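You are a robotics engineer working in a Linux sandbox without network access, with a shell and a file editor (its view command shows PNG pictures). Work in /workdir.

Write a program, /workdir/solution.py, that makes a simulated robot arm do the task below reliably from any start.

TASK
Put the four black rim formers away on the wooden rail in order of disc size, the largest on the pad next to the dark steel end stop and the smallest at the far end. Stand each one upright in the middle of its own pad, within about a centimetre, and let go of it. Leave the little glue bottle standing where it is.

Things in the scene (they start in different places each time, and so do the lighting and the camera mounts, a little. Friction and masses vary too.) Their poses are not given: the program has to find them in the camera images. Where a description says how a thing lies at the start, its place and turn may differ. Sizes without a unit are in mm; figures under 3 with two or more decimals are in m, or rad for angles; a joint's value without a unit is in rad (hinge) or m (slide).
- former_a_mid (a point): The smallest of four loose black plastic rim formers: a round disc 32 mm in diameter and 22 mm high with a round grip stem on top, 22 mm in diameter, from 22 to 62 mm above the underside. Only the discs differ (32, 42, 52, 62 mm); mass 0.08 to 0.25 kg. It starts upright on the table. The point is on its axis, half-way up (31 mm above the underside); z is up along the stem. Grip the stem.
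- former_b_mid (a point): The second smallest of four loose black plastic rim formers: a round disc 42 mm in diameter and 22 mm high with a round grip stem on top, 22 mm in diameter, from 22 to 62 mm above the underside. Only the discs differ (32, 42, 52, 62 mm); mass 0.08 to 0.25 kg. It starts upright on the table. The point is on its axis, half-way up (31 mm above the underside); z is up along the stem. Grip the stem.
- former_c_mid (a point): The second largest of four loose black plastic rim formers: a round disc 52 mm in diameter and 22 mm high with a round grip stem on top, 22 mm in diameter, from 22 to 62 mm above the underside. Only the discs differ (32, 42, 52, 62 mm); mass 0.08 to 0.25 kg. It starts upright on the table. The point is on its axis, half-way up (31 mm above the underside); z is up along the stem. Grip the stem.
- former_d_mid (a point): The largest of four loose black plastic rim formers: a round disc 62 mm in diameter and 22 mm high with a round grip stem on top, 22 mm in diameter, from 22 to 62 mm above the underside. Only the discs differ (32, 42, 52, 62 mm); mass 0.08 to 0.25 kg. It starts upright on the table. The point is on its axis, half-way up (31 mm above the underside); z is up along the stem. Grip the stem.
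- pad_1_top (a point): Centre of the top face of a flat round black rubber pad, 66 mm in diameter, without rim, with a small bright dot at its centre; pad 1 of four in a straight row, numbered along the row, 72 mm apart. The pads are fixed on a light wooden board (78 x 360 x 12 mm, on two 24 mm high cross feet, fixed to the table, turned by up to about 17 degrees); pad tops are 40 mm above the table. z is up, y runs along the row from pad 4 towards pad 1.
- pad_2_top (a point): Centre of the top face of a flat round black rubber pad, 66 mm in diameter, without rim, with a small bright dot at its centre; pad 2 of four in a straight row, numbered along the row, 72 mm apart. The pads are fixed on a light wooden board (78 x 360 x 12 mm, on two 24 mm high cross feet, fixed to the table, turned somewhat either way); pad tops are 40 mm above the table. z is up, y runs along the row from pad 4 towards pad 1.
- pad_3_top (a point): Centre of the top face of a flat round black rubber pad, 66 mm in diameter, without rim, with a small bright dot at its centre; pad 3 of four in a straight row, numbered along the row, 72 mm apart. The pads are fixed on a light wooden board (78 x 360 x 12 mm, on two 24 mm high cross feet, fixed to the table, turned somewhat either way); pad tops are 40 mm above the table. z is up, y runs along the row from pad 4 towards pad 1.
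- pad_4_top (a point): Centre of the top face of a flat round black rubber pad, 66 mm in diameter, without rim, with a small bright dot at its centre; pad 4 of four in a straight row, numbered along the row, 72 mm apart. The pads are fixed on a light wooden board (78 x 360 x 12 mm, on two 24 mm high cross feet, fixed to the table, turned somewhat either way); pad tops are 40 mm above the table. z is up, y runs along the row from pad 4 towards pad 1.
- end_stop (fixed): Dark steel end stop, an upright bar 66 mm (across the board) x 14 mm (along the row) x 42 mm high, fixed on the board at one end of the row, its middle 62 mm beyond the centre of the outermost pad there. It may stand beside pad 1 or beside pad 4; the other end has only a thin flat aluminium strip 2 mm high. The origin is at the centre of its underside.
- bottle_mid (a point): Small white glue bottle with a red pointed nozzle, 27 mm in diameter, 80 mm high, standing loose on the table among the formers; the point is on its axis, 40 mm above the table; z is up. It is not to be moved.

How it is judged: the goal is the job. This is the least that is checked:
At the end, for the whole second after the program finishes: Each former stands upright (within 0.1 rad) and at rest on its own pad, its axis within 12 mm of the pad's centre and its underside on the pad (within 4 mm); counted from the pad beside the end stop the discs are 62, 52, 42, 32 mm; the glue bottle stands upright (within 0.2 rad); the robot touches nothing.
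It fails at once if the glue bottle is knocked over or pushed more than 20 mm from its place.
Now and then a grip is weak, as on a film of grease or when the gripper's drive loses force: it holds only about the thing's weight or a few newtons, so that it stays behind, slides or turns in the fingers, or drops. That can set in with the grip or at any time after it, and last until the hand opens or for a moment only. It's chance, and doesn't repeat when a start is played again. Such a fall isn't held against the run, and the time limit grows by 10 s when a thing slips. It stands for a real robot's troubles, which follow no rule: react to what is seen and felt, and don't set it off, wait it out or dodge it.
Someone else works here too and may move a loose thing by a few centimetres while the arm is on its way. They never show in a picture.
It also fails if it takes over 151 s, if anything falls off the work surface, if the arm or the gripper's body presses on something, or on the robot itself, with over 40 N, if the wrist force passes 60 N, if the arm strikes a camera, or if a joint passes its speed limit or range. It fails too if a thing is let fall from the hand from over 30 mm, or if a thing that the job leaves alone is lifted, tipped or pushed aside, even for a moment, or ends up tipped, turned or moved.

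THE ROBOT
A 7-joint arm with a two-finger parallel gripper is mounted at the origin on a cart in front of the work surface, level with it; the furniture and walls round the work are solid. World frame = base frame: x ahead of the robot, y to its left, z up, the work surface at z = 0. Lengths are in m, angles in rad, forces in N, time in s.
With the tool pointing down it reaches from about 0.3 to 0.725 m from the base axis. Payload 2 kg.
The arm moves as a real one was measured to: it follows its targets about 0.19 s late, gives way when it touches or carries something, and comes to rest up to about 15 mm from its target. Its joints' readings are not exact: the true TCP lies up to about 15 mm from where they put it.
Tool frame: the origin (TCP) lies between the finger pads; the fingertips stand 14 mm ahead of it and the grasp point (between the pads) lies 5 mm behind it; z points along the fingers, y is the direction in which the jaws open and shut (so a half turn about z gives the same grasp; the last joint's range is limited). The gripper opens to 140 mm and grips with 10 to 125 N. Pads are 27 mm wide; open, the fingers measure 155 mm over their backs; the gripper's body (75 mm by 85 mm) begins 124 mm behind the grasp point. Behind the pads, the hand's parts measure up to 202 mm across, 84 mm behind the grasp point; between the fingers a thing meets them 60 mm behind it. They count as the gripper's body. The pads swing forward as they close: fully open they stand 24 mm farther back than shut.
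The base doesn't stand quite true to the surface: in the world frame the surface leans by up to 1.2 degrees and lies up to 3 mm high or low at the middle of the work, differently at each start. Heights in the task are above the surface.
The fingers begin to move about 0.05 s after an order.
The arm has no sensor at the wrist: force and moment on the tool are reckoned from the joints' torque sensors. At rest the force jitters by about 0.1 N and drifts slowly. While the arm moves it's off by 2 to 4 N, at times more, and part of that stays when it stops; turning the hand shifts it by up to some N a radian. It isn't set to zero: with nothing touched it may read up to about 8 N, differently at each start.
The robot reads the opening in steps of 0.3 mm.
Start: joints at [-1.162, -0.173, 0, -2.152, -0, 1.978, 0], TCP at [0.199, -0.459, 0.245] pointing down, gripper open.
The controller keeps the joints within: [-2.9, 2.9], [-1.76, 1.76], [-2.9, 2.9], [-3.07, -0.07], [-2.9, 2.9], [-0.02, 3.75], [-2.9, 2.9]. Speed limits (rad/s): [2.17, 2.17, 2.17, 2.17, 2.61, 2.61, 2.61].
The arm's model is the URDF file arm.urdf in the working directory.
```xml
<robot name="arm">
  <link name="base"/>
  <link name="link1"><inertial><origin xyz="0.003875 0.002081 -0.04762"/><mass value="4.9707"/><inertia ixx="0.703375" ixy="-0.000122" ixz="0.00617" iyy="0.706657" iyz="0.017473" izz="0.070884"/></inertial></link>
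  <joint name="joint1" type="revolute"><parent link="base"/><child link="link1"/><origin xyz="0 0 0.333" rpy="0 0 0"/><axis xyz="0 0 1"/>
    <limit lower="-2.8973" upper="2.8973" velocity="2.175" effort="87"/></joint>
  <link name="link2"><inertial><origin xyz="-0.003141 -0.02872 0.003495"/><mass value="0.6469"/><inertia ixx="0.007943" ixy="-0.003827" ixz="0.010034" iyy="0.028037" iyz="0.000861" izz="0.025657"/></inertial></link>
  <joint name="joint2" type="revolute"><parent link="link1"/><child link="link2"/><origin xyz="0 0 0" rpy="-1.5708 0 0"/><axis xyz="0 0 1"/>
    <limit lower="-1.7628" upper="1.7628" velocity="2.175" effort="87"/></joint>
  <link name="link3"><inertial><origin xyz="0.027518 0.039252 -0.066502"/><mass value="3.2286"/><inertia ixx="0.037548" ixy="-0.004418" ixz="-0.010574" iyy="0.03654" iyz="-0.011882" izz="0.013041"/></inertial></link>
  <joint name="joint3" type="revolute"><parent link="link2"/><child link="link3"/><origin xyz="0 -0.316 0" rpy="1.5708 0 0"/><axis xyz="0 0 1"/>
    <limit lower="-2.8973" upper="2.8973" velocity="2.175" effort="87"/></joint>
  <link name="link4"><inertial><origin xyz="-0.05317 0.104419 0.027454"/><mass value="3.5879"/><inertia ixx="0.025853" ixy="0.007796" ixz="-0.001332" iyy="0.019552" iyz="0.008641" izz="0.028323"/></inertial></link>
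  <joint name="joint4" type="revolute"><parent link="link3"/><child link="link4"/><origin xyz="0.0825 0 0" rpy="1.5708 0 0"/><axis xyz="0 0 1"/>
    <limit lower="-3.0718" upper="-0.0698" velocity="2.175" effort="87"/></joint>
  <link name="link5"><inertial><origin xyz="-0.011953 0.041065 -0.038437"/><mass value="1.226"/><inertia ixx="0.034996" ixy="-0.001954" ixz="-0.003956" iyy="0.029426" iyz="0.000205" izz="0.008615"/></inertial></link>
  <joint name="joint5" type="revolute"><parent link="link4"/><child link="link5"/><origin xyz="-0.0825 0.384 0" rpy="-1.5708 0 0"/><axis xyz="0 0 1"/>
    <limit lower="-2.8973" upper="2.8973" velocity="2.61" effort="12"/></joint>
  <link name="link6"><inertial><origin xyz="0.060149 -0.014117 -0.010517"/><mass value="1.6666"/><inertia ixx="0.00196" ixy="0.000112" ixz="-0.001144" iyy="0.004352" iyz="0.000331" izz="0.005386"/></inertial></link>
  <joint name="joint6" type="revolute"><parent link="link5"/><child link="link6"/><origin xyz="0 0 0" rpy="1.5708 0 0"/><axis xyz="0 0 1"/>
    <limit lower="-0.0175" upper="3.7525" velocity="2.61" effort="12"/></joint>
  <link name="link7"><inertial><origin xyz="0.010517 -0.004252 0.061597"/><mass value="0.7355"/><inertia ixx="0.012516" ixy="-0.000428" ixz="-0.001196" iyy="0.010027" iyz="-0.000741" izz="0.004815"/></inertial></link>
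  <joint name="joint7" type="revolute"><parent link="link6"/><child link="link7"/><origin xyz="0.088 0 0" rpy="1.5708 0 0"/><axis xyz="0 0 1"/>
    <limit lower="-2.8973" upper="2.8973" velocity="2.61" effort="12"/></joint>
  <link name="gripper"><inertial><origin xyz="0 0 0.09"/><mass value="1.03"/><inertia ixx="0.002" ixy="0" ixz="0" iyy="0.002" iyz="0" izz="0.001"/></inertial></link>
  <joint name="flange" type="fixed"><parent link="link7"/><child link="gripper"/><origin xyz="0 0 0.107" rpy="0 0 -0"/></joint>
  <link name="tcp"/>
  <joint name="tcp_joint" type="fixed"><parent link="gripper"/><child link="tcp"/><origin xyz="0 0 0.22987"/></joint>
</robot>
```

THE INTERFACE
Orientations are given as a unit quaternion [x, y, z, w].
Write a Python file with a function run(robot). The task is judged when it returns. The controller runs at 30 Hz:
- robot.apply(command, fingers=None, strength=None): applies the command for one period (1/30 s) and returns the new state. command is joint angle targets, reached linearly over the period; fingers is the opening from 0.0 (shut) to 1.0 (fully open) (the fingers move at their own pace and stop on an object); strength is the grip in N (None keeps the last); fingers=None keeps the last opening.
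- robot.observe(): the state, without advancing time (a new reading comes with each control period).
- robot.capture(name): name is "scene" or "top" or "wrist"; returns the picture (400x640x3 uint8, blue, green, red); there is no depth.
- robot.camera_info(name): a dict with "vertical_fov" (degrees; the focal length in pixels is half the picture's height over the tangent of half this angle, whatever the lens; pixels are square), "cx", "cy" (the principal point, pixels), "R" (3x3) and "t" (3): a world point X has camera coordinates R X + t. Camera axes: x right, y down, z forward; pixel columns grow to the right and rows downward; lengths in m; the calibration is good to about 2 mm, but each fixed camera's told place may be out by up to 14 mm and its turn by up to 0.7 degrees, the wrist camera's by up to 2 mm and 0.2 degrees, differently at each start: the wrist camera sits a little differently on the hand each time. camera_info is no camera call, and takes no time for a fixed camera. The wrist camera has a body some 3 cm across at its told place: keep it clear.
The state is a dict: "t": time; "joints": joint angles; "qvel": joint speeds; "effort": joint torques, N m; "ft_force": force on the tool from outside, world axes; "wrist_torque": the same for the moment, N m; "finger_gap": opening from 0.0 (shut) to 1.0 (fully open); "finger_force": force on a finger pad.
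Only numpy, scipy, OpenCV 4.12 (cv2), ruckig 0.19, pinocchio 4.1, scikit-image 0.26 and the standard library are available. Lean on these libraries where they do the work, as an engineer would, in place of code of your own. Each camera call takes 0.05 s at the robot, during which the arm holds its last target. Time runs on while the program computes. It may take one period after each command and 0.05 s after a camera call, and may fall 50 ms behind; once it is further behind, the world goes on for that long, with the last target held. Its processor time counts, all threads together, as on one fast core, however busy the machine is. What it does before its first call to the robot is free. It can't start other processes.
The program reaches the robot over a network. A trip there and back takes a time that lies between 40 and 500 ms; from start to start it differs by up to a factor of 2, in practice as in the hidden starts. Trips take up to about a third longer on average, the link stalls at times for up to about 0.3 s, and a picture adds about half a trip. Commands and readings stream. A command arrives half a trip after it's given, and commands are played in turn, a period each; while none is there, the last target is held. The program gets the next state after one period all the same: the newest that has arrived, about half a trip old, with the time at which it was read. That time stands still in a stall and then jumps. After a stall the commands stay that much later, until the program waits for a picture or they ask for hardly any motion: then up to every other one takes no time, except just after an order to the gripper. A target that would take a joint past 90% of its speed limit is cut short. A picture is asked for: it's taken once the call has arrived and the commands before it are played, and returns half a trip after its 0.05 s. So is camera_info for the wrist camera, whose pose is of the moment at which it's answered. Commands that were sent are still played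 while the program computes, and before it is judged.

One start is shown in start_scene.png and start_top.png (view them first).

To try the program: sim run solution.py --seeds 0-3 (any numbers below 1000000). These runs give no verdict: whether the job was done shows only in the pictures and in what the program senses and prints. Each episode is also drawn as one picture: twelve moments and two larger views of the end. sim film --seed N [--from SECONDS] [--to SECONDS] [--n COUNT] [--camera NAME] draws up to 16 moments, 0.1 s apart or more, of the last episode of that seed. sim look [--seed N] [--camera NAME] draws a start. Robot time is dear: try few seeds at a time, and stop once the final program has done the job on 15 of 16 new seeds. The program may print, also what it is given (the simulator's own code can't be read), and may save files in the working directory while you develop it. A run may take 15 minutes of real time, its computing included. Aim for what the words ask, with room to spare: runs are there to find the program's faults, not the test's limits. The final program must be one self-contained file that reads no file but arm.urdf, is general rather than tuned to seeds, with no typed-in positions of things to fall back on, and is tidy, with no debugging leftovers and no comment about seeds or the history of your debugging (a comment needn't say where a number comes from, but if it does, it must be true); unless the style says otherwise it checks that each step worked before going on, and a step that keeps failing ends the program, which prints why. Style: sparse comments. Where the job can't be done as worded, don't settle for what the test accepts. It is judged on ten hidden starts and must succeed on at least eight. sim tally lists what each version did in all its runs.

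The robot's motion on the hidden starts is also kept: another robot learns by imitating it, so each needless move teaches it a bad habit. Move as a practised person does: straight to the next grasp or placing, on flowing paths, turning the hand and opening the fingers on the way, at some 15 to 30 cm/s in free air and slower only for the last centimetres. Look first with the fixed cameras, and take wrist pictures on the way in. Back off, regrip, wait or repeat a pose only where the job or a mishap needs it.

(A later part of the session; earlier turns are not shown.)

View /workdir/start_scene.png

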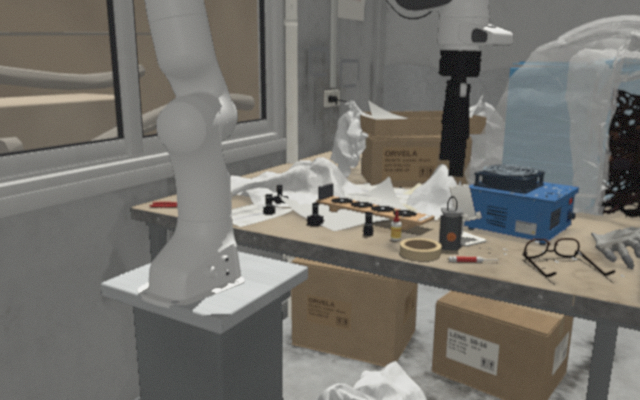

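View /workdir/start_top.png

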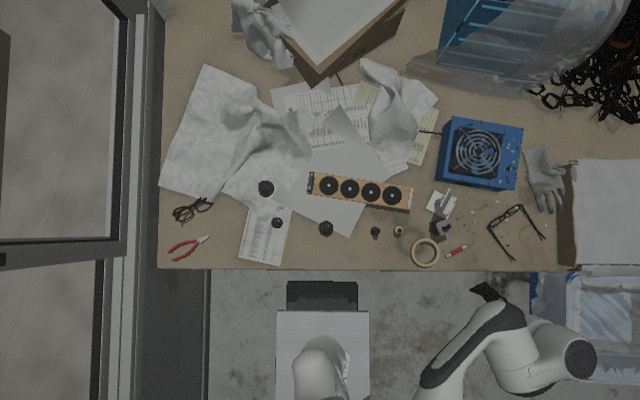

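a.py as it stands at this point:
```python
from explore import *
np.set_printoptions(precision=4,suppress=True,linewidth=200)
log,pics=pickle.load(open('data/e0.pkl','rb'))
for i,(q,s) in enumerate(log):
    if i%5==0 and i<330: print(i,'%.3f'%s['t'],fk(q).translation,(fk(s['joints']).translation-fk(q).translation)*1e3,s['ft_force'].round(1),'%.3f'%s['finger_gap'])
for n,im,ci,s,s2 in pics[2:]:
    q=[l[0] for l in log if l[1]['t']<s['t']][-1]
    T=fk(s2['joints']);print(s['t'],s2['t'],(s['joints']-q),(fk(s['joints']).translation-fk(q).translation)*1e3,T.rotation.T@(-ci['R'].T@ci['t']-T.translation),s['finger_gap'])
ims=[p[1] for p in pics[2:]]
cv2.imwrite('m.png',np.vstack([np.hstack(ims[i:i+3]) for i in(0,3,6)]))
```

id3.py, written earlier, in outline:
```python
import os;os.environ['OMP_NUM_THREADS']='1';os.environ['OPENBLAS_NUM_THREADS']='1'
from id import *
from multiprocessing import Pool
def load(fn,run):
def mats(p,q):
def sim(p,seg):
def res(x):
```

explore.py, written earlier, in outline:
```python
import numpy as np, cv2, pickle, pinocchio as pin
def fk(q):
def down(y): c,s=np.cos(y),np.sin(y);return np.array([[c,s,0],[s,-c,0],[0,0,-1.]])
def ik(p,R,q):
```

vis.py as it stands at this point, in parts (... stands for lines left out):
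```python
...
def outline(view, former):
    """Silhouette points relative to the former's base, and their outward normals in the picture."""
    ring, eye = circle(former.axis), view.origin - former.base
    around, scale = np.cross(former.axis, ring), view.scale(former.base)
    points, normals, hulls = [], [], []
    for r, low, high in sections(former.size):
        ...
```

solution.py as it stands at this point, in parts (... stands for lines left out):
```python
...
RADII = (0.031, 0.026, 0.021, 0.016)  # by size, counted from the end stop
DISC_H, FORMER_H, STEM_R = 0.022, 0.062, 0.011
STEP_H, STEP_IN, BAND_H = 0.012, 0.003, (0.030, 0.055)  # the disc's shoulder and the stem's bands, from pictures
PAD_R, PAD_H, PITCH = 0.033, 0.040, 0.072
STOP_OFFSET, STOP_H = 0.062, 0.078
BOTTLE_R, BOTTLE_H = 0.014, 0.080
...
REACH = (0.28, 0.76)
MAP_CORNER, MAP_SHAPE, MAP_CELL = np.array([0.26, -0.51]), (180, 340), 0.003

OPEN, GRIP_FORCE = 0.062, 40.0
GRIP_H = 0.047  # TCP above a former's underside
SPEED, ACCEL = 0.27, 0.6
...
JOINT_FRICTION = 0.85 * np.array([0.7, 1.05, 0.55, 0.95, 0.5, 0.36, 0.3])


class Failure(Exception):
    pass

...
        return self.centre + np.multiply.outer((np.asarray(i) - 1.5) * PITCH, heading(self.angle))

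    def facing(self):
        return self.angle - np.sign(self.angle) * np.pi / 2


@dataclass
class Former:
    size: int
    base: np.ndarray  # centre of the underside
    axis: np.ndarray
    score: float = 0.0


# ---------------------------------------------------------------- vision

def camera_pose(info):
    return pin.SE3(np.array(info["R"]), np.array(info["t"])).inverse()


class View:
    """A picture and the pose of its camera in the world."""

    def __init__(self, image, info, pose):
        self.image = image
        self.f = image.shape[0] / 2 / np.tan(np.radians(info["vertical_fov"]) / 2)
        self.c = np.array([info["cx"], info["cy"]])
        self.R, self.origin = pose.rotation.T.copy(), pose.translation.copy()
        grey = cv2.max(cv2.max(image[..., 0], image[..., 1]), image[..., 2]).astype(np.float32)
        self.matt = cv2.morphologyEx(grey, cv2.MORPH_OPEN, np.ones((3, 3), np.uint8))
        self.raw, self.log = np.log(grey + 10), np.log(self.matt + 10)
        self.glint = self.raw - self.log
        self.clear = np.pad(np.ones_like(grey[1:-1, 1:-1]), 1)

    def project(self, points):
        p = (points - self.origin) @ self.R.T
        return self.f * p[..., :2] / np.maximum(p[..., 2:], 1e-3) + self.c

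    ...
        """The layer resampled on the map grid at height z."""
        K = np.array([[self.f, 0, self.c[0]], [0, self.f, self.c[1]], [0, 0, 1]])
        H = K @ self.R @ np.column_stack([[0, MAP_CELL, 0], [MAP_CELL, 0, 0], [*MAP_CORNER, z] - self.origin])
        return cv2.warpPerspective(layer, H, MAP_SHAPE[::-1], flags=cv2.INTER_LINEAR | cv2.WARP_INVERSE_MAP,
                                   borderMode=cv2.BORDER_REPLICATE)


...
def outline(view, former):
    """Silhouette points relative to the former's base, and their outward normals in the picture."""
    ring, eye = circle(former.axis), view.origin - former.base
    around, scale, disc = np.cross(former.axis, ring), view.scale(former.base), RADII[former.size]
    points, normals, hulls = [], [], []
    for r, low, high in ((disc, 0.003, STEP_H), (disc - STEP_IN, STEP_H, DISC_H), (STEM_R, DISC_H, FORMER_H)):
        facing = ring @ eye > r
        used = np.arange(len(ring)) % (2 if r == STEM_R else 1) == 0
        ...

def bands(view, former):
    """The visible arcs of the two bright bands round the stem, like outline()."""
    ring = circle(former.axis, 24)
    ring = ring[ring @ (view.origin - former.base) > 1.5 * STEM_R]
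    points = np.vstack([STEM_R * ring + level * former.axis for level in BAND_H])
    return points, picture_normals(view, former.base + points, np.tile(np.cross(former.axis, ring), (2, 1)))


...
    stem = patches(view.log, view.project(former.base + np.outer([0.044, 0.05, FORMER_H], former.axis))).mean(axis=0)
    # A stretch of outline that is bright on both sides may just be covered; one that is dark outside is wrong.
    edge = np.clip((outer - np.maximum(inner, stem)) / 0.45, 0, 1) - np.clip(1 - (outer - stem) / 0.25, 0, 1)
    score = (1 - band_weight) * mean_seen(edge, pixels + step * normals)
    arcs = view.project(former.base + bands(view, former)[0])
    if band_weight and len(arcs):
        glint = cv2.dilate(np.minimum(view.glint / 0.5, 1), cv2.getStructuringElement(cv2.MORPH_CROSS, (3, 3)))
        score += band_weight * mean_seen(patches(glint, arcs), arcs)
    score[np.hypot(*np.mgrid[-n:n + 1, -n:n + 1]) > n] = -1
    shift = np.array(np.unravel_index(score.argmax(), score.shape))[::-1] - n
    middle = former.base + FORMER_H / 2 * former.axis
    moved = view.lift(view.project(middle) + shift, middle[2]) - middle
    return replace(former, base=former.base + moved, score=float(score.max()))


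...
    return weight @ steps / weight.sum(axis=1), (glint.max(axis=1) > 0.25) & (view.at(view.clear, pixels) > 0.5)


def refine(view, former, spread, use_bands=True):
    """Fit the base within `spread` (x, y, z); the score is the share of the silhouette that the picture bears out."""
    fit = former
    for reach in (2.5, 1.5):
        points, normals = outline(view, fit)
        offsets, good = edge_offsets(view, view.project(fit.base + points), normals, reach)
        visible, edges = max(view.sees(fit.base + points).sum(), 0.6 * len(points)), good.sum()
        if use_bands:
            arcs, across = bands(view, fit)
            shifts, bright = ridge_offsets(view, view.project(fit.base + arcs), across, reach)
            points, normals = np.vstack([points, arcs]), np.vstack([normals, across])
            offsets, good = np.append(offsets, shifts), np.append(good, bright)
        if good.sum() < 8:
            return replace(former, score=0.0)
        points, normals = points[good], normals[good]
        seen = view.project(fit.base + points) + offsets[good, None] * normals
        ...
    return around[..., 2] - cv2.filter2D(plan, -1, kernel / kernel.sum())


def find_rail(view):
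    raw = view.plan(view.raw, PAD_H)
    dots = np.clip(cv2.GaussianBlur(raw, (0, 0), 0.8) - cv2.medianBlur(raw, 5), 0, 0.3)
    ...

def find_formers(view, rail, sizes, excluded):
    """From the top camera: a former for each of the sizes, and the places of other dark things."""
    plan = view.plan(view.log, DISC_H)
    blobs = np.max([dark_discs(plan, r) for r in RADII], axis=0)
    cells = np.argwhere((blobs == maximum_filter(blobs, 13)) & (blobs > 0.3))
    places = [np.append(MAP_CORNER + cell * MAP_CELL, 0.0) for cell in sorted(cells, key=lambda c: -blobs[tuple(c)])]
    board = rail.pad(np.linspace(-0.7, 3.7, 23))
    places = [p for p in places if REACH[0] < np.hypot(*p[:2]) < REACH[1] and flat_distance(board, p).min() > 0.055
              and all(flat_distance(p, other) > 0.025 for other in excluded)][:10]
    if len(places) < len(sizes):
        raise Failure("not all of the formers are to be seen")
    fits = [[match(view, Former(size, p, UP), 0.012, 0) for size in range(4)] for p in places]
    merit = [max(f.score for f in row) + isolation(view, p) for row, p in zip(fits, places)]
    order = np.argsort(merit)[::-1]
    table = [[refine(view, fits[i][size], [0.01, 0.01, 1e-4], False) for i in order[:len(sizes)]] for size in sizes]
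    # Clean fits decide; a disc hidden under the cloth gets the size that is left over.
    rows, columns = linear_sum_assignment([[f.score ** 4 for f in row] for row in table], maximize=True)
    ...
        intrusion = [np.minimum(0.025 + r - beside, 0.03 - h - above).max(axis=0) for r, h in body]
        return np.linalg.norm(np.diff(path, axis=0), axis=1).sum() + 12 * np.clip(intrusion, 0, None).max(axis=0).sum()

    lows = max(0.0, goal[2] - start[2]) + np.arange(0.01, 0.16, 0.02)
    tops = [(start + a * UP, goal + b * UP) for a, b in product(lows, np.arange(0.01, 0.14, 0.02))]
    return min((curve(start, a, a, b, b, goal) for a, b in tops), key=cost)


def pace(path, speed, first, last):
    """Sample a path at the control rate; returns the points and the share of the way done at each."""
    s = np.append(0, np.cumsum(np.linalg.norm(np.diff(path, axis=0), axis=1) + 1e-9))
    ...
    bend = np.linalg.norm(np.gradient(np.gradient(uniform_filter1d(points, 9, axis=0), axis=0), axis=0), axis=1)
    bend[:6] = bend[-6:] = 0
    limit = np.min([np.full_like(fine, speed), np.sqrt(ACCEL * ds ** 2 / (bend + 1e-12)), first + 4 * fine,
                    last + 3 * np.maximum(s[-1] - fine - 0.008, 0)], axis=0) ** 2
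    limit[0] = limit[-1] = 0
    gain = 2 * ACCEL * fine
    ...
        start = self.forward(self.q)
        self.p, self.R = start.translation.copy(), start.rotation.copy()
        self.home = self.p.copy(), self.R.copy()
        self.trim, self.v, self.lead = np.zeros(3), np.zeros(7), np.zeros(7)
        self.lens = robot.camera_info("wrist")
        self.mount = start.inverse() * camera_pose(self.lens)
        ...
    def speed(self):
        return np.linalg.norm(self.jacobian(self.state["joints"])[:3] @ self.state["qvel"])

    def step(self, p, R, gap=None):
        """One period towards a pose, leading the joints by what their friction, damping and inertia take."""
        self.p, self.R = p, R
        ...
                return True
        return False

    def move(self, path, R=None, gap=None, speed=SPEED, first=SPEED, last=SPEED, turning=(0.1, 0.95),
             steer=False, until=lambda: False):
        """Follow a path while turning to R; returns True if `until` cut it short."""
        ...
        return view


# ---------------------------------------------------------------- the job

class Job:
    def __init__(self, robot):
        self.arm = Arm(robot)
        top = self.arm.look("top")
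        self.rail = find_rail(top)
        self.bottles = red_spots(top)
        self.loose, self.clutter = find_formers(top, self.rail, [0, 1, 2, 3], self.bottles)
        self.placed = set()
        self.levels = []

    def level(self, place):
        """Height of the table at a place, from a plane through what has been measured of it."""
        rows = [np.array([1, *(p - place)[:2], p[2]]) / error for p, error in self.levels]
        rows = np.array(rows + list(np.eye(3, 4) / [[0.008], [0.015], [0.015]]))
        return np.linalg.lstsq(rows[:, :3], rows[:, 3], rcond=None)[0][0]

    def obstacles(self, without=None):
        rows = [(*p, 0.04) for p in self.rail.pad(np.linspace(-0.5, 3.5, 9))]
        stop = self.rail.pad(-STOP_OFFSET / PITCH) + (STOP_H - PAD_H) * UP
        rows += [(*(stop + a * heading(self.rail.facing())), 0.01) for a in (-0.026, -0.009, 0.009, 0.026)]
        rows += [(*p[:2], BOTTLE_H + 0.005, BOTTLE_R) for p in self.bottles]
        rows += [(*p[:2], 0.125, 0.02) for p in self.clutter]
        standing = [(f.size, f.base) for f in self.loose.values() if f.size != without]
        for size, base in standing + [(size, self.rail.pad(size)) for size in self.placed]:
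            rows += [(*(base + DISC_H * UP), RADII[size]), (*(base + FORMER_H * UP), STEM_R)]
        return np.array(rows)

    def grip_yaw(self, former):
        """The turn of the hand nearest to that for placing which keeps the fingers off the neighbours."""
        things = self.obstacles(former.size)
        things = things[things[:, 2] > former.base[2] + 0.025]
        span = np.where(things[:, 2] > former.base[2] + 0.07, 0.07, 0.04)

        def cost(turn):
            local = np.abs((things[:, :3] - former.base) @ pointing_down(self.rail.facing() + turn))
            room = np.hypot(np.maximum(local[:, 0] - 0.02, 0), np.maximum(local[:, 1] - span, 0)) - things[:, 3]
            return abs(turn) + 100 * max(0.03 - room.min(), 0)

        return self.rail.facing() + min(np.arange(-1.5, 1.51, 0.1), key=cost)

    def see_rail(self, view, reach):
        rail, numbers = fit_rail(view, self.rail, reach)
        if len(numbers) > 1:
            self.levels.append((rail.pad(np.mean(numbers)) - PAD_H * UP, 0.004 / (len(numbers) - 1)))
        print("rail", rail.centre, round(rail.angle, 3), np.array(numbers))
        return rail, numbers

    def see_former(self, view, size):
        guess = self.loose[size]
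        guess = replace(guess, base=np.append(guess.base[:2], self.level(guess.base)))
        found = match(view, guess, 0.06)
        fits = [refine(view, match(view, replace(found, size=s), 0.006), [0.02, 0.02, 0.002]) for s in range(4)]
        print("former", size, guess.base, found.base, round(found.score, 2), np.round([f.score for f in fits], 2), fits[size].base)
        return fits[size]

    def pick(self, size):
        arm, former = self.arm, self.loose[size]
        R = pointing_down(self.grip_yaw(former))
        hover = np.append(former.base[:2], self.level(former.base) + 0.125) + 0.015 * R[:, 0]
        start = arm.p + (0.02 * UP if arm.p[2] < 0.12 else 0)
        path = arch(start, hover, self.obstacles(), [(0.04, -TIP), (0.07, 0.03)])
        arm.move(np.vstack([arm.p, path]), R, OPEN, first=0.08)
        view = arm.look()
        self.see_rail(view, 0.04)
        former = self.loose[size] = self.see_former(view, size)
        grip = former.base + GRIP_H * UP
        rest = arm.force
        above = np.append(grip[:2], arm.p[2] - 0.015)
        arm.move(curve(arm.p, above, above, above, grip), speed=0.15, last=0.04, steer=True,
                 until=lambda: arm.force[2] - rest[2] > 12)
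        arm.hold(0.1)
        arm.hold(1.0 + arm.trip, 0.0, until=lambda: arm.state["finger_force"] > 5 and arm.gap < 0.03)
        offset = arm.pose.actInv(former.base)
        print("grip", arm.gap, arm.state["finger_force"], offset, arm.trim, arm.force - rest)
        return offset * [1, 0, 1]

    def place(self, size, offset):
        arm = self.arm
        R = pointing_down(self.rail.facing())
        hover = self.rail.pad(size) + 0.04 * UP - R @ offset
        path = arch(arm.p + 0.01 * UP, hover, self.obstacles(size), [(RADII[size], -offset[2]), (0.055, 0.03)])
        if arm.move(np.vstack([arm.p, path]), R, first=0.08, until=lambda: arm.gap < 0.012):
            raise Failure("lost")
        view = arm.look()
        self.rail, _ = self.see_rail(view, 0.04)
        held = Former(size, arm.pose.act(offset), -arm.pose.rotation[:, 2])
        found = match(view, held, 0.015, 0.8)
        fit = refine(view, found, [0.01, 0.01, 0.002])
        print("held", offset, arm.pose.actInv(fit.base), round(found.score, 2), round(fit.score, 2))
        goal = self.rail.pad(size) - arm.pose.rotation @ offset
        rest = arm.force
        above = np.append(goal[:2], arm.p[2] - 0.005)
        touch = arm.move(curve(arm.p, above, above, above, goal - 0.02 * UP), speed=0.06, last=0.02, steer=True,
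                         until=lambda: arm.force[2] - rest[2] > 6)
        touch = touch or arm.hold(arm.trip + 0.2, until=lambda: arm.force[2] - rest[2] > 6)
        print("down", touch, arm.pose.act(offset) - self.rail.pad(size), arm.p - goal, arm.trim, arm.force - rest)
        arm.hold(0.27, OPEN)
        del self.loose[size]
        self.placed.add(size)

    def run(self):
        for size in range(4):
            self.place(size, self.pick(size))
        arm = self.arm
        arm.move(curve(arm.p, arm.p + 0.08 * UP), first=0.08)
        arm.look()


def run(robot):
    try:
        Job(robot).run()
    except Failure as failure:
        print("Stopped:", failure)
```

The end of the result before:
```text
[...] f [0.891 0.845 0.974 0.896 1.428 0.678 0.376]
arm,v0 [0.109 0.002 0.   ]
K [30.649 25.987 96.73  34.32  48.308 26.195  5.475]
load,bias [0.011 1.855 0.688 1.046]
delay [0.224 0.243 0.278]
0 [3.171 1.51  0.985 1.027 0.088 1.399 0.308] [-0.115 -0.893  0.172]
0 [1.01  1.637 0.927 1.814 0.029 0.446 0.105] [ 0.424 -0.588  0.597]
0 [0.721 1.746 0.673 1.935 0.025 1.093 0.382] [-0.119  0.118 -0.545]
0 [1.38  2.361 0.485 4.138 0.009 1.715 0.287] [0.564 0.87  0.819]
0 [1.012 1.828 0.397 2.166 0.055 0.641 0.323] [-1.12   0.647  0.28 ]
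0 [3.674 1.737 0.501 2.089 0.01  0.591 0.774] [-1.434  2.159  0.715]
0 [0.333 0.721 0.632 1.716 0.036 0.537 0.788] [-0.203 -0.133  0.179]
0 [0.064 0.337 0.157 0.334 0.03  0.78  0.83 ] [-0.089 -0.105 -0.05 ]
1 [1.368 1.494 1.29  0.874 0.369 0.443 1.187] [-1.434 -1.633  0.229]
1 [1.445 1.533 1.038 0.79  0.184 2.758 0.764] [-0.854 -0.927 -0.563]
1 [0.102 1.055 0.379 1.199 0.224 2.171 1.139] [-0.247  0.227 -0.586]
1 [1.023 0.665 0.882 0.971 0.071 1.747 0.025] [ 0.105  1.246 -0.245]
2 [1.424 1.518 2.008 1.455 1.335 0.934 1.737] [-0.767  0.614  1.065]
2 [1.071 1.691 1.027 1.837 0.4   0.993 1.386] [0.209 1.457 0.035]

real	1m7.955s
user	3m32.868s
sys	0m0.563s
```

```bash
cd /workdir; cp solution.py v1.py; python - <<'E'
s=open('solution.py').read()
def sub(a,b,new):
    global s
    i=s.index(a);j=s.index(b,i) if b else len(s);s=s[:i]+new+s[j:]
def rep(a,b):
    global s
    assert a in s,a
    s=s.replace(a,b)
sub("OPEN, GRIP_FORCE","class Failure",'''OPEN, GRIP_FORCE, WEAK_FORCE = 0.062, 40.0, 9.0
GRIP_H = 0.047  # TCP above a former's underside
SPEED, ACCEL, TURN_RATE = 0.27, 0.6, 0.9
TRIES = 8

# The arm as springs, dampers and dry friction, fitted to logged moves.
FLANGE_SPRING, FLANGE_DAMPER = np.repeat([500.0, 18.0], 3), np.repeat([41.0, 2.2], 3)
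JOINT_SPRING = np.array([31.0, 26, 97, 34, 48, 26, 5.5])
JOINT_DAMPER = np.array([4.8, 8.1, 9.6, 7.7, 5.1, 2.1, 0.8])
JOINT_FRICTION = np.array([0.89, 1.2, 0.97, 1.1, 1.0, 0.7, 0.38])
FLANGE, DEAD_TIME = 0.249, 0.12

# The open hand as spheres (x, y, z, radius) in the tool frame.
HAND = np.array([(0, side * y, z, r) for side in (-1, 1)
                 for y, z, r in ((0.032, 0.002, 0.014), (0.036, -0.025, 0.016), (0.045, -0.055, 0.025),
                                 (0.05, -0.1, 0.03))] + [(0, 0, -0.17, 0.057), (-0.07, -0.024, -0.21, 0.03),
                                                         (0, 0, -0.29, 0.075)])


''')
rep('''    score: float = 0.0

''','''    score: float = 0.0
    buried: bool = False  # only the end of the stem shows above the cloth

    @property
    def upright(self):
        return self.axis[2] > 0.9

    @property
    def middle(self):
        return self.base + FORMER_H / 2 * self.axis

    def sections(self):
        if self.buried:
            return [(STEM_R, 0.05, FORMER_H)]
        r = RADII[self.size]
        return [(r, 0.003, STEP_H), (r - STEP_IN, STEP_H, DISC_H), (STEM_R, DISC_H, FORMER_H)]


def toppled(size, place, angle, sagging):
    """A former on its side at a place, resting on its rim alone or on its stem as well."""
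    tilt = np.arctan2(RADII[size] - STEM_R, FORMER_H - DISC_H) if sagging else 0.0
    axis = np.cos(tilt) * heading(angle) - np.sin(tilt) * UP
    return Former(size, place + RADII[size] * np.cos(tilt) * UP - DISC_H * axis, axis)

''')
rep('''        return self.angle - np.sign(self.angle) * np.pi / 2
''','''        return self.angle - np.sign(self.angle) * np.pi / 2

    def covers(self, place, margin=0.0):
        along, across, _ = np.abs((place - self.centre) @ pointing_down(self.angle))
        return along < BOARD[0] / 2 + margin and across < BOARD[1] / 2 + margin
''')
rep("PAD_R, PAD_H, PITCH = 0.033, 0.040, 0.072","PAD_R, PAD_H, PITCH, BOARD = 0.033, 0.040, 0.072, (0.360, 0.078)")
rep("around, scale, disc = np.cross(former.axis, ring), view.scale(former.base), RADII[former.size]","around, scale = np.cross(former.axis, ring), view.scale(former.base)")
rep("in ((disc, 0.003, STEP_H), (disc - STEP_IN, STEP_H, DISC_H), (STEM_R, DISC_H, FORMER_H)):","in former.sections():")
rep("for level in BAND_H])\n    return points, picture_normals(view, former.base + points, np.tile(np.cross(former.axis, ring), (2, 1)))",
    "for level in levels])\n    tangents = np.tile(np.cross(former.axis, ring), (len(levels), 1))\n    return points, picture_normals(view, former.base + points, tangents)")
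rep("    ring = circle(former.axis, 24)\n","    ring, levels = circle(former.axis, 24), BAND_H[1:] if former.buried else BAND_H\n")
sub("    score = (1 - band_weight)","    score[np.hypot",'''    score = mean_seen(edge, pixels + step * normals)
    arcs = view.project(former.base + bands(view, former)[0])
    if band_weight and len(arcs):
        # Seen from straight above, the bands are too thin to count on.
        weight = band_weight * min(np.linalg.norm(np.cross(view.origin - former.base, former.axis)) / 0.06, 1)
        score += weight * (mean_seen(patches(view.bright_lines, arcs), arcs) - score)
''')
rep("        self.clear = np.pad","        self.bright_lines = cv2.dilate(np.minimum(self.glint / 0.5, 1), cv2.getStructuringElement(cv2.MORPH_CROSS, (3, 3)))\n        self.clear = np.pad")
sub("    middle = former.base + FORMER_H / 2","    return replace(former, base=former.base + moved",'''    moved = view.lift(view.project(former.middle) + shift, former.middle[2]) - former.middle
''')
rep("def refine(view, former, spread, use_bands=True):","def refine(view, former, spread, use_edges=True, use_bands=True):")
rep("        visible, edges =","        good &= use_edges\n        visible, edges =")
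rep("[0.01, 0.01, 1e-4], False)","[0.02, 0.02, 1e-4], use_bands=False)")
rep("        if good.sum() < 8:\n            return replace(former, score=0.0)","        if good.sum() < 6:\n            return replace(former, score=0.0)")
rep("def find_rail(view):",'''def dark_places(view):
    """Places on the table within reach that hold a dark blob, the most marked first."""
    plan = view.plan(np.where(view.clear > 0, view.log, np.percentile(view.log[::8, ::8], 70)), DISC_H)
    blobs = np.max([dark_discs(plan, r) for r in RADII], axis=0)
    cells = np.argwhere((blobs == maximum_filter(blobs, 13)) & (blobs > 0.3))
    places = [np.append(MAP_CORNER + cell * MAP_CELL, 0.0) for cell in sorted(cells, key=lambda c: -blobs[tuple(c)])]
    return [p for p in places if REACH[0] < np.hypot(*p[:2]) < REACH[1]]


def find_rail(view):''')
rep('''        return cv2.warpPerspective(layer, H, MAP_SHAPE[::-1], flags=cv2.INTER_LINEAR | cv2.WARP_INVERSE_MAP,
                                   borderMode=cv2.BORDER_REPLICATE)''','''        return cv2.warpPerspective(layer.astype(np.float32), H, MAP_SHAPE[::-1], borderMode=cv2.BORDER_REPLICATE,
                                   flags=cv2.INTER_LINEAR | cv2.WARP_INVERSE_MAP)''')
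sub("    plan = view.plan(view.log, DISC_H)\n    blobs","    if len(places) < len(sizes)",'''    places = [p for p in dark_places(view) if not rail.covers(p, 0.012)
              and all(flat_distance(p, other) > 0.025 for other in excluded)][:10]
''')
rep("    lows = max(0.0, goal[2] - start[2]) + np.arange(0.01, 0.16, 0.02)\n","    lows = max(0.0, goal[2] - start[2]) + np.arange(0, 0.15, 0.02)\n")
rep("np.arange(0.01, 0.14, 0.02))]","np.arange(0, 0.15, 0.02))]")
rep("def pace(path, speed, first, last):",'''def descent(start, goal):
    """Across first, then straight down."""
    above = np.append(goal[:2], start[2] + 0.2 * (goal[2] - start[2]))
    return curve(start, above, above, above, goal)


def room(obstacles, p, R):
    """The least distance from the open hand at a pose to the obstacles."""
    centres = p + HAND[:, :3] @ R.T
    beside = flat_distance(centres[:, None], obstacles) - obstacles[:, 3]
    above = centres[:, None, 2] - obstacles[:, 2]
    return (np.hypot(np.maximum(beside, 0), np.maximum(above, 0)) - HAND[:, 3:]).min()


def pace(path, speed, first, last, creep):''')
rep("s[-1] - fine - 0.008","s[-1] - fine - creep")
rep("self.trim, self.v, self.lead =","self.trim, self.v, self.friction =")
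sub("    def step(self","    def hold(",'''    def travel(self, poses):
        """The joint travel through the poses, or infinity if the arm can't follow them."""
        q, (p0, R0), total = self.q, (self.p, self.R), 0.0
        for p1, R1 in poses:
            for u in np.linspace(0, 1, 11)[1:]:
                p, R = p0 + u * (p1 - p0), R0 @ pin.exp3(u * pin.log3(R0.T @ R1))
                last, q = q, self.inverse(p, R, q, 4)
                total += np.abs(q - last).max()
                if np.linalg.norm(pin.log6(self.forward(q).actInv(pin.SE3(R, p))).vector) > 0.004 or q[3] > -0.6:
                    return np.inf
            p0, R0 = p1, R1
        return total

    def step(self, p, R, gap=None):
        """One period towards a pose, leading the joints by what their friction, damping and inertia take."""
        self.p, self.R = p, R
        v = np.clip((self.inverse(p + self.trim, R, self.q) - self.q) / DT, -1.3, 1.3)
        J = self.jacobian(self.q).copy()
        J[:3] -= np.cross(J[3:].T, FLANGE * R[:, 2]).T
        self.friction += 0.5 * (0.9 * JOINT_FRICTION * np.tanh(v / 0.012) - self.friction)
        torque = (self.friction + JOINT_DAMPER * v + J.T @ (FLANGE_DAMPER * (J @ v))
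                  + pin.crba(self.model, self.data, self.q) @ np.clip((v - self.v) / DT, -3, 3))
        lead = np.linalg.solve(np.diag(JOINT_SPRING) + J.T @ (FLANGE_SPRING[:, None] * J), torque)
        target = np.clip(self.q + lead, self.model.lowerPositionLimit + 0.03, self.model.upperPositionLimit - 0.03)
        self.q, self.v = self.q + v * DT, v
        self.state = self.robot.apply(target, None if gap is None else gap / STROKE, GRIP_FORCE)

''')
sub("    def move(self","    def look(",'''    def move(self, path, R=None, gap=None, speed=SPEED, first=SPEED, last=SPEED, creep=0.006, turning=(0.05, 0.97),
             steer=False, until=lambda: False):
        """Follow a path while turning to R; returns True if `until` cut it short."""
        start, turn = self.R, np.zeros(3) if R is None else pin.log3(self.R.T @ R)
        length = np.linalg.norm(np.diff(path, axis=0), axis=1).sum() * (turning[1] - turning[0])
        speed = np.clip(TURN_RATE * length / (np.linalg.norm(turn) + 1e-6), 0.005, speed)
        points, done = pace(path, speed, first, last, creep)
        share = np.clip((done - turning[0]) / (turning[1] - turning[0]), 0, 1)
        velocity, delay = np.gradient(points, DT, axis=0), self.trip + DEAD_TIME
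        for i, (p, v, u) in enumerate(zip(points, velocity, share)):
            then = i - round(delay / DT)
            if not steer:
                self.trim *= 0.95
            elif then > 0 and np.linalg.norm(velocity[max(then - 6, 0):then + 1, :2], axis=1).max() < 0.03:
                # What the arm still misses sideways is trimmed out, allowing for the age of the readings.
                miss = (points[then] - self.pose.translation) * [1, 1, 0]
                self.trim = np.clip(self.trim + miss * DT * 0.5 / (delay + 0.15), -0.012, 0.012)
            self.step(p, start @ pin.exp3(turn * u * u * (3 - 2 * u)), None if i else gap)
            if until():
                for share in np.linspace(1, 0, int(np.linalg.norm(v) / (1.2 * DT)) + 2)[1:]:
                    self.step(self.p + share * v * DT, self.R)
                return True
        return False

''')
sub("# ---------------------------------------------------------------- the job",None,'''# ---------------------------------------------------------------- the job

class Job:
    def __init__(self, robot):
        self.arm = Arm(robot)
        top = self.arm.look("top")
        self.rail, self.rail_seen = find_rail(top), False
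        self.bottles = red_spots(top)
        self.loose, self.clutter = find_formers(top, self.rail, [0, 1, 2, 3], self.bottles)
        self.unsure = {size for size, former in self.loose.items() if former.score < 0.6}
        self.placed, self.lost, self.levels = set(), set(), []

    # What is known of the scene

    def on_table(self, place):
        """The point of the table at a place, from a plane through what has been measured of it."""
        rows = [np.array([1, *(p - place)[:2], p[2]]) / error for p, error in self.levels]
        rows = np.array(rows + list(np.eye(3, 4) / [[0.008], [0.015], [0.015]]))
        return np.append(place[:2], np.linalg.lstsq(rows[:, :3], rows[:, 3], rcond=None)[0][0])

    def ground(self, place):
        return np.append(place[:2], self.rail.centre[2]) if self.rail.covers(place) else self.on_table(place)

    def others(self, size):
        return ([f for f in self.loose.values() if f.size != size]
                + [Former(s, self.rail.pad(s), UP) for s in self.placed if s != size])

    def obstacles(self, without=None):
        """Upright cylinders (x, y, top, radius)."""
        rows = [(*p, 0.04) for p in self.rail.pad(np.linspace(-0.5, 3.5, 13))]
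        stop = self.rail.pad(-STOP_OFFSET / PITCH) + (STOP_H - PAD_H) * UP
        rows += [(*(stop + a * heading(self.rail.facing())), 0.01) for a in (-0.026, -0.009, 0.009, 0.026)]
        rows += [(*p[:2], BOTTLE_H + 0.005, BOTTLE_R) for p in self.bottles]
        rows += [(*p[:2], 0.125, 0.02) for p in self.clutter]
        for f in self.others(without):
            rows += [(*(f.base + DISC_H * UP), RADII[f.size]), (*(f.base + FORMER_H * UP), STEM_R)]
        return np.array(rows)

    def free(self, size, place):
        """The gap round a former that stands on the table at a place."""
        things = self.obstacles(size)
        return (flat_distance(place, things) - things[:, 3]).min() - RADII[size]

    def grip_turn(self, former):
        """The turn of the hand nearest to that for placing which keeps the fingers off the neighbours."""
        things, grip = self.obstacles(former.size), former.base + GRIP_H * UP
        things = things[things[:, 2] > former.base[2] + 0.025]
        turns = {a: pointing_down(self.rail.facing() + a) for a in np.arange(-15, 16) / 10}
        return turns[min(turns, key=lambda a: abs(a) + 100 * max(0.025 - room(things, grip, turns[a]), 0))]

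    # Looking with the wrist camera

    def look(self, size, at_rail=False):
        view = self.arm.look()
        rail, numbers = fit_rail(view, self.rail, 0.02 if self.rail_seen else 0.045)
        print("rail", rail.centre, round(rail.angle, 3), np.array(numbers))  #D
        if len(numbers) > 1:
            self.levels.append((rail.pad(np.mean(numbers)) - PAD_H * UP, 0.004 / (len(numbers) - 1)))
        if numbers and (at_rail or len(numbers) > 1 and not self.rail_seen):
            self.rail, self.rail_seen = rail, self.rail_seen or at_rail
        spots = red_spots(view)
        self.bottles = [min([s for s in spots if flat_distance(s, p) < 0.06] or [p], key=lambda s: flat_distance(s, p))
                        for p in self.bottles]
        for other in list(self.loose.values()):
            guess = replace(other, base=self.on_table(other.base))
            if other.size != size and other.upright and view.sees([guess.base, guess.base + FORMER_H * UP]).all():
                found = match(view, match(view, guess, 0.03), 0.006)
                if found.score > 0.8:
                    self.loose[other.size] = found
        return view

    def search(self, view, size, reach):
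        """The former in the view within reach of where it was thought to be, or None."""
        last = self.loose[size].middle

        def best(guesses, slide):
            found = [match(view, g, slide, 0.8 if self.rail.covers(g.base) else 0.5) for g in guesses]
            found = [match(view, f, 0.006, 0.8 if self.rail.covers(f.base) else 0.5)
                     for f in sorted(found, key=lambda f: -f.score)[:6]]
            found = [f for f in found if abs(self.ground(f.middle)[2] - f.base[2]) < 0.02 or not f.upright]
            found = [f for f in found if all(flat_distance(f.middle, o.middle) > 0.03 for o in self.others(size))]
            return max(found, key=lambda f: f.score - flat_distance(f.middle, last), default=Former(size, last, UP))

        found = best([Former(size, self.ground(last), UP)], 0.03)
        if found.score > 0.85:
            return found
        places = [p for p in dark_places(view) if flat_distance(p, last) < reach][:8] + [last]
        pixels = [view.project(np.append(p[:2], DISC_H)) for p in places]
        standing = [Former(size, self.on_table(p), UP, buried=b) for p in places for b in (False, True)]
        standing += [Former(size, self.ground(p), UP) for p in (view.lift(x, PAD_H + DISC_H) for x in pixels)
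                     if self.rail.covers(p)]
        found = best(standing, 0.03)
        if size in self.lost and found.score < 0.8:
            lying = best([toppled(size, self.ground(p), a, True) for p in places
                          for a in np.radians(np.arange(0, 360, 20))], 0.03)
            if not lying.upright:
                place, angle = self.ground(lying.base + DISC_H * lying.axis), np.arctan2(*lying.axis[1::-1])
                lying = best([toppled(size, place, angle + a, sagging) for a in np.radians(np.arange(-12, 13, 4))
                              for sagging in (False, True)], 0.01)
                print("lying", lying, found)  #D
                found = max(found, lying, key=lambda f: f.score)
        return found if found.score > 0.45 else None

    def identify(self, view, former, spread):
        """Check the size of the disc where it shows; returns the former under its right size."""
        fits = [refine(view, match(view, replace(former, size=s, buried=False), 0.005), spread) for s in self.loose]
        best, own = max(fits, key=lambda f: f.score), next(f for f in fits if f.size == former.size)
        print("sizes", former.size, np.round([f.score for f in fits], 2))  #D
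        if best.score < 0.65 or best.score < own.score + 0.2:
            if own.score > 0.65:
                self.unsure.discard(former.size)
            return former
        self.loose[former.size], self.loose[best.size] = replace(self.loose[best.size], size=former.size), best
        self.unsure = (self.unsure - {best.size}) | {former.size}
        return best

    def offset_from_pad(self, view, size):
        """How far the former stands from the middle of its pad, by the bands on its stem; None if it isn't there."""
        found = match(view, match(view, Former(size, self.rail.pad(size), UP), 0.022, 1.0), 0.004, 1.0)
        fit = refine(view, found, [0.02, 0.02, 1e-4], use_edges=False)
        print("  on pad", size, round(found.score, 2), (fit.base - self.rail.pad(size))[:2] * 1e3)  #D
        return flat_distance(fit.base, self.rail.pad(size)) if found.score > 0.5 else None

    def check_placed(self, view):
        for size in sorted(self.placed):
            if view.sees(self.rail.pad(size) + np.outer(BAND_H, UP) - STEM_R * self.arm.R[:, 0]).all():
                offset = self.offset_from_pad(view, size)
                # Far from the hand the picture tells places less well.
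                if offset is None or offset > 0.008 + 0.03 * flat_distance(self.rail.pad(size), self.arm.p):
                    print(f"The {2000 * RADII[size]:.0f} mm former is not in the middle of its pad.")
                    self.placed.remove(size)
                    self.lose(size, self.rail.pad(size))

    def lose(self, size, place):
        self.loose[size] = Former(size, self.ground(place), UP)
        self.lost.add(size)

    # Moving things

    def fly(self, goal, R, gap=OPEN):
        """Take the empty hand to a pose, first rising clear of whatever is between the fingers."""
        arm = self.arm
        low = arm.p[2] < self.ground(arm.p)[2] + FORMER_H + TIP + 0.01
        start = arm.p + (0.025 * UP if low else 0)
        path = arch(start, goal, self.obstacles(), [(0.04, -TIP), (0.07, 0.03)])
        lead_in = min(0.05 / (0.05 + np.linalg.norm(goal - start)), 0.5) if low else 0.02
        arm.move(np.vstack([arm.p, path]), R, gap, first=0.08 if low else SPEED, turning=(lead_in, 0.98))

    def locate(self, size):
        """Bring the hand over the former and find it there."""
        arm, misses = self.arm, 0
        for _ in range(TRIES):
            guess, lost = self.loose[size], size in self.lost
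            R = arm.R if lost and arm.R[2, 2] < -0.99 else self.grip_turn(guess)
            ground = self.ground(guess.middle)
            self.fly(ground + (0.16 + 0.04 * misses if lost else 0.125) * UP
                     + (0.03 + 0.04 * misses if lost else 0.015) * R[:, 0], R)
            view = self.look(size)
            found = self.search(view, size, 0.25 if lost else 0.075)
            print("found", guess.base, found)  #D
            if found is not None:
                self.loose[size] = found
                if flat_distance(found.middle, arm.p) < 0.09:
                    return view, found
            elif not lost:
                self.lost.add(size)
            elif misses == 0:
                misses = 1
            else:
                self.fly(*arm.home)
                arm.hold(0.2)
                known = self.bottles + self.clutter + [f.base for f in self.others(size)]
                self.loose.update(find_formers(arm.look("top"), self.rail, [size], known)[0])
                misses = 0
        raise Failure(f"the {2000 * RADII[size]:.0f} mm former can't be found")

    def grasp(self, grip, R):
        """Go down and close on the stem; returns whether it is between the pads."""
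        arm, rest = self.arm, self.arm.force
        if arm.move(descent(arm.p, grip), R, speed=0.16, last=0.04, turning=(0, 0.5), steer=True,
                    until=lambda: arm.force[2] - rest[2] > 14):
            print("The fingers met something on the way down.")
            return False
        arm.hold(0.07)
        arm.hold(1.2 + arm.trip, 0.0, until=lambda: arm.gap < 0.012 or arm.gap < 0.026 and arm.state["finger_force"] > 3)
        if not 0.017 < arm.gap < 0.026:
            print("The fingers did not close on the stem.")
            arm.hold(0.3, OPEN)
            return False
        return True

    def dropped(self):
        return self.arm.gap < 0.014

    def set_down(self, place, offset, slack=0.0):
        """Lower the former, `offset` from the TCP, until it is felt to stand; returns whether it did."""
        arm, rest = self.arm, self.arm.force
        goal = place - arm.R @ offset

        def pressing(force):
            return arm.force[2] - rest[2] > force

        def landed():
            return pressing(12) or pressing(3.5) and arm.speed < 0.012 and arm.pose.translation[2] > arm.p[2] + 0.005

        for _ in range(3):
            stopped = arm.move(descent(arm.p, goal - 0.02 * UP), speed=0.09, last=0.025, creep=0.025 + slack,
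                               steer=True, until=lambda: self.dropped() or landed())
            if not stopped or arm.pose.act(offset)[2] > place[2] + 0.005:
                arm.hold(arm.trip + 0.25, until=self.dropped)
                if not self.dropped() and not pressing(2.5) and stopped:
                    continue
            print("down", stopped, (arm.pose.act(offset) - place) * 1e3, (arm.p - goal) * 1e3, arm.trim * 1e3, arm.force - rest)  #D
            standing = not self.dropped()
            arm.hold(0.23, OPEN)
            return standing
        raise Failure("the former does not come to rest when lowered")

    def stand_up(self, former):
        """Take a toppled former by the stem with the hand leaning one way, and stand it down leaning the other."""
        arm, size, things = self.arm, former.size, self.obstacles(former.size)
        flat = unit(former.axis * [1, 1, 0])
        side = np.cross(UP, flat)
        grip = former.base + 0.047 * former.axis
        grip[2] = self.ground(former.middle)[2] + 0.025
        turn = pin.exp3(-side * np.arccos(former.axis[2]))
        spots = [self.on_table(grip + r * heading(a)) for r in (0, 0.04, 0.08, 0.12) for a in np.arange(8) * np.pi / 4]
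        spots = [p for p in spots if self.free(size, p) > 0.02 and REACH[0] + 0.1 < np.hypot(*p[:2]) < REACH[1] - 0.1]
        plans = []
        for lean, sign in product(np.radians([25, 35, 45, 55, 65]), (-1, 1)):
            z = -np.cos(lean) * UP - np.sin(lean) * flat
            R = np.column_stack([np.cross(sign * side, z), sign * side, z])
            offset = R.T @ (former.base - grip)
            for spot in spots:
                end = spot - turn @ R @ offset
                tight = max(0.02 - min(room(things, grip, R), room(things, end, turn @ R)), 0)
                plans.append((200 * tight + 10 * flat_distance(spot, grip) + abs(lean - 0.8), R, offset, spot, end))
        high, options = np.append(grip[:2], grip[2] + 0.11), []
        for cost, R, offset, spot, end in sorted(plans, key=lambda plan: plan[0])[:40]:
            over = np.append(end[:2], high[2] + 0.04)
            poses = [(high, R), (grip, R), (high, R), (over, turn @ R), (end, turn @ R)]
            options.append((cost + 0.3 * arm.travel(poses), R, offset, spot, over))
        cost, R, offset, spot, over = min(options, key=lambda option: option[0], default=(np.inf,) * 5)
        if cost == np.inf:
            raise Failure("a toppled former lies where the hand can't stand it up")
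        arm.move(curve(arm.p, high), R)
        if self.grasp(grip, R):
            offset = arm.pose.actInv(former.base) * [1, 0, 1]
            if not arm.move(curve(arm.p, high, high, over), turn @ R, first=0.08, turning=(0.45, 1), until=self.dropped):
                arm.hold(0.3)
                self.set_down(spot, offset, 0.015)
                self.lose(size, spot)
        arm.move(curve(arm.p, np.append(arm.p[:2], over[2])), gap=OPEN, first=0.08)

    def carry(self, size, offset):
        """Take the former to just above its pad; returns whether it got there."""
        arm, R = self.arm, pointing_down(self.rail.facing())
        hover = self.rail.pad(size) + (0.04 if self.rail_seen else 0.055) * UP - R @ offset
        path = arch(arm.p + 0.01 * UP, hover, self.obstacles(size), [(RADII[size], -offset[2]), (0.055, 0.03)])
        held_at = [arm.pose.translation]

        def slipping():
            if arm.gap > 0.018:
                held_at[0] = arm.pose.translation
            return self.dropped() or arm.state["finger_force"] < WEAK_FORCE and self.free(size, arm.p) > 0.045

        if not arm.move(np.vstack([arm.p, path]), R, first=0.08, turning=(0.15, 0.97), until=slipping):
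            return True
        if not self.dropped():
            print("The grip has gone weak: setting the former down to take it anew.")
            self.set_down(self.on_table(arm.p), offset, 0.02)
            held_at = [arm.pose.translation]
        else:
            print("The former has slipped out of the hand.")
        self.lose(size, held_at[0])
        return False

    def put_away(self, size):
        arm = self.arm
        view, former = self.locate(size)
        if not former.upright:
            print("The former has toppled: standing it up.")
            return self.stand_up(former)
        on_rail = self.rail.covers(former.base)
        if not on_rail:
            former = self.identify(view, former, [0.02, 0.02, 0.002])
        former = refine(view, former, [0.02, 0.02, 0.002], use_edges=not on_rail)
        self.lost.discard(size)
        size, self.loose[former.size] = former.size, former
        if flat_distance(former.base, self.rail.pad(size)) < 0.006:
            return self.done(size)
        if not self.grasp(former.base + GRIP_H * UP, self.grip_turn(former)):
            return self.lose(size, former.base)
        offset = arm.pose.actInv(former.base) * [1, 0, 1]
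        print("grip", arm.gap, arm.pose.actInv(former.base) * 1e3, arm.trim * 1e3)  #D
        if size in self.unsure and len(self.unsure) > 1:
            arm.move(curve(arm.p, arm.p + 0.07 * UP), first=0.08)
            size = self.identify(arm.look(), self.in_hand(size, offset), [0.01, 0.01, 0.005]).size
        if not self.carry(size, offset):
            return
        view = self.look(size, at_rail=True)
        self.check_placed(view)
        slack = 0.0
        if not self.dropped():
            offset, slack = self.check_hold(view, size, offset)
        if not self.dropped() and self.set_down(self.rail.pad(size), offset, slack):
            return self.done(size)
        print("The former has slipped out of the hand.")
        self.lose(size, arm.p)

    def in_hand(self, size, offset):
        return Former(size, self.arm.pose.act(offset), -self.arm.pose.rotation[:, 2])

    def check_hold(self, view, size, offset):
        """Where the former sits in the hand, and how much lower than that it may hang."""
        fits = [match(view, self.in_hand(size, offset + [0, 0, slide]), 0.012, 1.0) for slide in np.arange(0, 0.03, 0.005)]
        fits = [(self.arm.pose.actInv(refine(view, f, [0.02, 0.02, 1e-4], use_edges=False).base), f.score) for f in fits]
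        print("held", [(((p - offset) * 1e3).round(1).tolist(), round(s, 2)) for p, s in fits])  #D
        seen, score = max(fits, key=lambda f: f[1] - 30 * np.linalg.norm((f[0] - offset)[:2]) - 3 * (f[0] - offset)[2])
        if score < 0.5:
            return offset, 0.025
        if np.linalg.norm(seen - offset) < 0.004:
            return offset, 0.0
        return np.array([seen[0], 0, offset[2]]), seen[2] - offset[2] + 0.005

    def done(self, size):
        del self.loose[size]
        self.placed.add(size)
        self.unsure.discard(size)

    def run(self):
        arm, tries = self.arm, dict.fromkeys(range(4), 0)
        while self.loose:
            # A former that has fallen on the rail may be in the way of the others.
            size = min(self.loose, key=lambda s: (not self.rail.covers(self.loose[s].base), s))
            tries[size] += 1
            if tries[size] > TRIES:
                raise Failure(f"the {2000 * RADII[size]:.0f} mm former could not be put away in {TRIES} tries")
            self.put_away(size)
            if not self.loose:
                arm.move(curve(arm.p, arm.p + 0.08 * UP), first=0.08)
                self.check_placed(arm.look())
        print("All four formers stand on their pads.")


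def run(robot):
    try:
        Job(robot).run()
    except Failure as failure:
        print("Stopped:", failure)
''')
open('work.py','w').write(s)
E
cat > dev.sh <<'E'
grep -v '#D$' work.py > solution.py; cat work.py tail.py > dev.py; sim run dev.py --seeds $1 | tee -a runs.log
E
cat > fake.py <<'E'
from work import *
import id3
from explore import fk
np.set_printoptions(precision=1,suppress=True,linewidth=200)
P=np.load('P.npy')
class Fake:
    def __init__(s,trip,fs,ks,load):
        s.q=np.array([-1.162,-.173,0,-2.152,0,1.978,0]);s.v=np.zeros(7);s.t=0;s.p=P.copy();s.p[12:19]*=fs;s.p[[0,1,*range(22,29)]]*=ks
        s.buf=[s.q.copy()]*round((trip+.1)*30);s.last=s.q.copy();s.trip=trip;s.load=load;s.cmd=[]
    def observe(s): return dict(t=s.t,joints=s.q.copy(),qvel=s.v.copy(),finger_gap=.4,ft_force=np.zeros(3))
    def camera_info(s,n): s.t+=s.trip;return dict(R=np.eye(3),t=np.zeros(3))
    def apply(s,q,f=None,st=None):
        s.cmd.append(q);s.buf.append(q);c=s.buf.pop(0);K,D,M,f=id3.mats(s.p,s.q);dt=1/90;A=M/dt+D+K*dt;bias=np.zeros(7);bias[[1,3,5]]=P[30:33]-1
        bias+=pin.computeFrameJacobian(id3.m,id3.d,s.q,id3.F,pin.LOCAL_WORLD_ALIGNED)[2]*-s.load
        for k in range(3):
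            b=M@s.v/dt+K@(s.last+(c-s.last)*(k+1)/3-s.q)+bias;w=s.v
            for _ in range(3): w=np.linalg.solve(A+np.diag(f/np.sqrt(w*w+P[21]**2)),b)
            s.v=w;s.q=s.q+w*dt
        s.last=c;s.t+=1/30;return s.observe()
for cfg in [(.13,1,1,0),(.13,1.4,1,2),(.13,.7,1,2),(.45,1.3,.85,2),(.45,.7,1.15,0)]:
    f=Fake(*cfg);a=Arm(f);R=pointing_down(-.2);print(cfg)
    for h,g in [((.49,-.27,.125),(.48,-.285,.047)),((.66,-.02,.127),(.672,-.035,.087)),((.47,.29,.125),(.44,.32,.047)),((.6,-.24,.127),(.604,-.238,.087))]:
        h,g=np.array(h),np.array(g);t0=f.t
        a.move(arch(a.p+.02*UP*0,h,np.array([[*a.p[:2]+[.0,.07],.08,.01]]),[(.03,-.04)]),R,first=.08);a.hold(.2+cfg[0]);e=(a.pose.translation-h)*1e3;sp=a.speed*1e3;t1=f.t
        if g[2]<.06: a.move(descent(a.p,g),speed=.16,last=.04,steer=True);a.hold(.3+cfg[0])
        else: a.move(descent(a.p,g-.02*UP),speed=.09,last=.025,creep=.025,steer=True,until=lambda:a.pose.translation[2]<g[2])
        print('  ',e,'%.1f'%sp,(a.pose.translation-g)*1e3,a.trim*1e3,a.pose.rotation[:2,2]*1e3,'%.1f %.1f'%(t1-t0,f.t-t1))
    print('  max cmd speed',np.abs(np.diff(f.cmd,axis=0)).max(0)*30)
E
python fake.py
```

```text
(0.13, 1, 1, 0)
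   [ 0.1  2.1 -1.8] 2.1 [ 0.8  0.5 -1.4] [-0.6 -0.6  0. ] [2.4 7.5] 2.3 1.7
   [-0.7  1.7 -1.5] 2.4 [ 0.5  1.7 -0.9] [-0.1 -1.2  0. ] [-1.   9.6] 2.8 1.3
   [-0.   1.5 -1.3] 1.9 [-0.3  0.7 -1.7] [ 0.3 -1.   0. ] [-6.5  4.4] 2.8 1.8
   [-0.4 -1.2 -1.7] 0.2 [ 0.4 -1.4 -0.9] [0.8 2.  0. ] [-4.4 -8.7] 3.3 1.2
  max cmd speed [0.4 0.6 0.3 0.7 0.3 0.7 0.8]
(0.13, 1.4, 1, 2)
   [-3.4  4.8 -4.2] 5.3 [ 0.2  1.6 -3.3] [ 0.3 -1.9  0. ] [-1.4 19.5] 2.3 1.7
   [-5.   3.4 -4. ] 2.1 [-1.6  3.5 -1.5] [ 1.8 -2.   0. ] [-10.  19.] 2.8 1.2
   [-0.6 -1.4 -2.9] 4.5 [-2.1  0.4 -3.4] [ 1.7 -0.5  0. ] [-19.3   5.6] 2.8 1.8
   [-1.9 -1.6 -5. ] 0.3 [-2.5 -1.9 -1.1] [4.4 2.3 0. ] [-15.7 -13.1] 3.3 1.1
  max cmd speed [0.4 0.8 0.3 0.8 0.3 0.6 0.8]
(0.13, 0.7, 1, 2)
   [ 0.9  1.3 -5.7] 1.0 [ 0.2  0.5 -5.7] [-0.3 -0.5  0. ] [-0.4  3.9] 2.3 1.7
   [ 0.3  1.  -5.5] 2.4 [ 0.4  1.4 -1. ] [-0.2 -0.4  0. ] [-1.  5.] 2.8 1.1
   [-0.8  1.7 -5.8] 1.9 [-0.6  0.3 -6. ] [ 0.7 -0.8  0. ] [-5.5  2. ] 2.8 1.8
   [-1.  -0.4 -5.3] 0.0 [ 0.1 -0.6 -0.9] [0.1 0.6 0. ] [-2.3 -2.8] 3.3 1.0
  max cmd speed [0.4 0.6 0.3 0.7 0.3 0.7 0.8]
(0.45, 1.3, 0.85, 2)
   [-5.3  6.2 -4.6] 4.6 [-0.2  3.7 -3.5] [ 0.4 -0.7  0. ] [-2.6 23. ] 2.7 2.0
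   [-7.7  4.3 -4.4] 1.3 [-4.8  4.8 -1.7] [ 2.  -1.2  0. ] [-12.6  21.4] 3.1 1.5
   [-0.  -1.4 -4.2] 5.0 [-4.3  0.9 -3.4] [0.2 0.1 0. ] [-23.1   6.3] 3.2 2.1
   [-3.5 -1.9 -5.7] 0.2 [-5.6 -2.3 -2. ] [3.8 1.2 0. ] [-19.7 -16.7] 3.7 1.4
  max cmd speed [0.4 0.9 0.3 0.7 0.3 0.6 0.8]
(0.45, 0.7, 1.15, 0)
   [ 2.9 -0.7 -2.5] 0.8 [ 1.5 -0.3 -2.7] [-0.2  0.1  0. ] [ 3.  -1.6] 2.7 2.0
   [ 2.2  0.1 -2. ] 2.8 [ 1.6  0.5 -1.4] [-0.6 -0.2  0. ] [4.1 1.4] 3.1 1.6
   [ 1.   1.6 -3.2] 2.2 [ 0.8  1.5 -3.1] [-0.1 -0.2  0. ] [1.7 2.3] 3.2 2.1
   [ 0.8 -0.6 -1.8] 0.6 [ 1.  -0.4 -1.4] [-1.2  0.2  0. ] [ 3.7 -1.7] 3.7 1.5
  max cmd speed [0.4 0.6 0.3 0.7 0.3 0.7 0.8]
```

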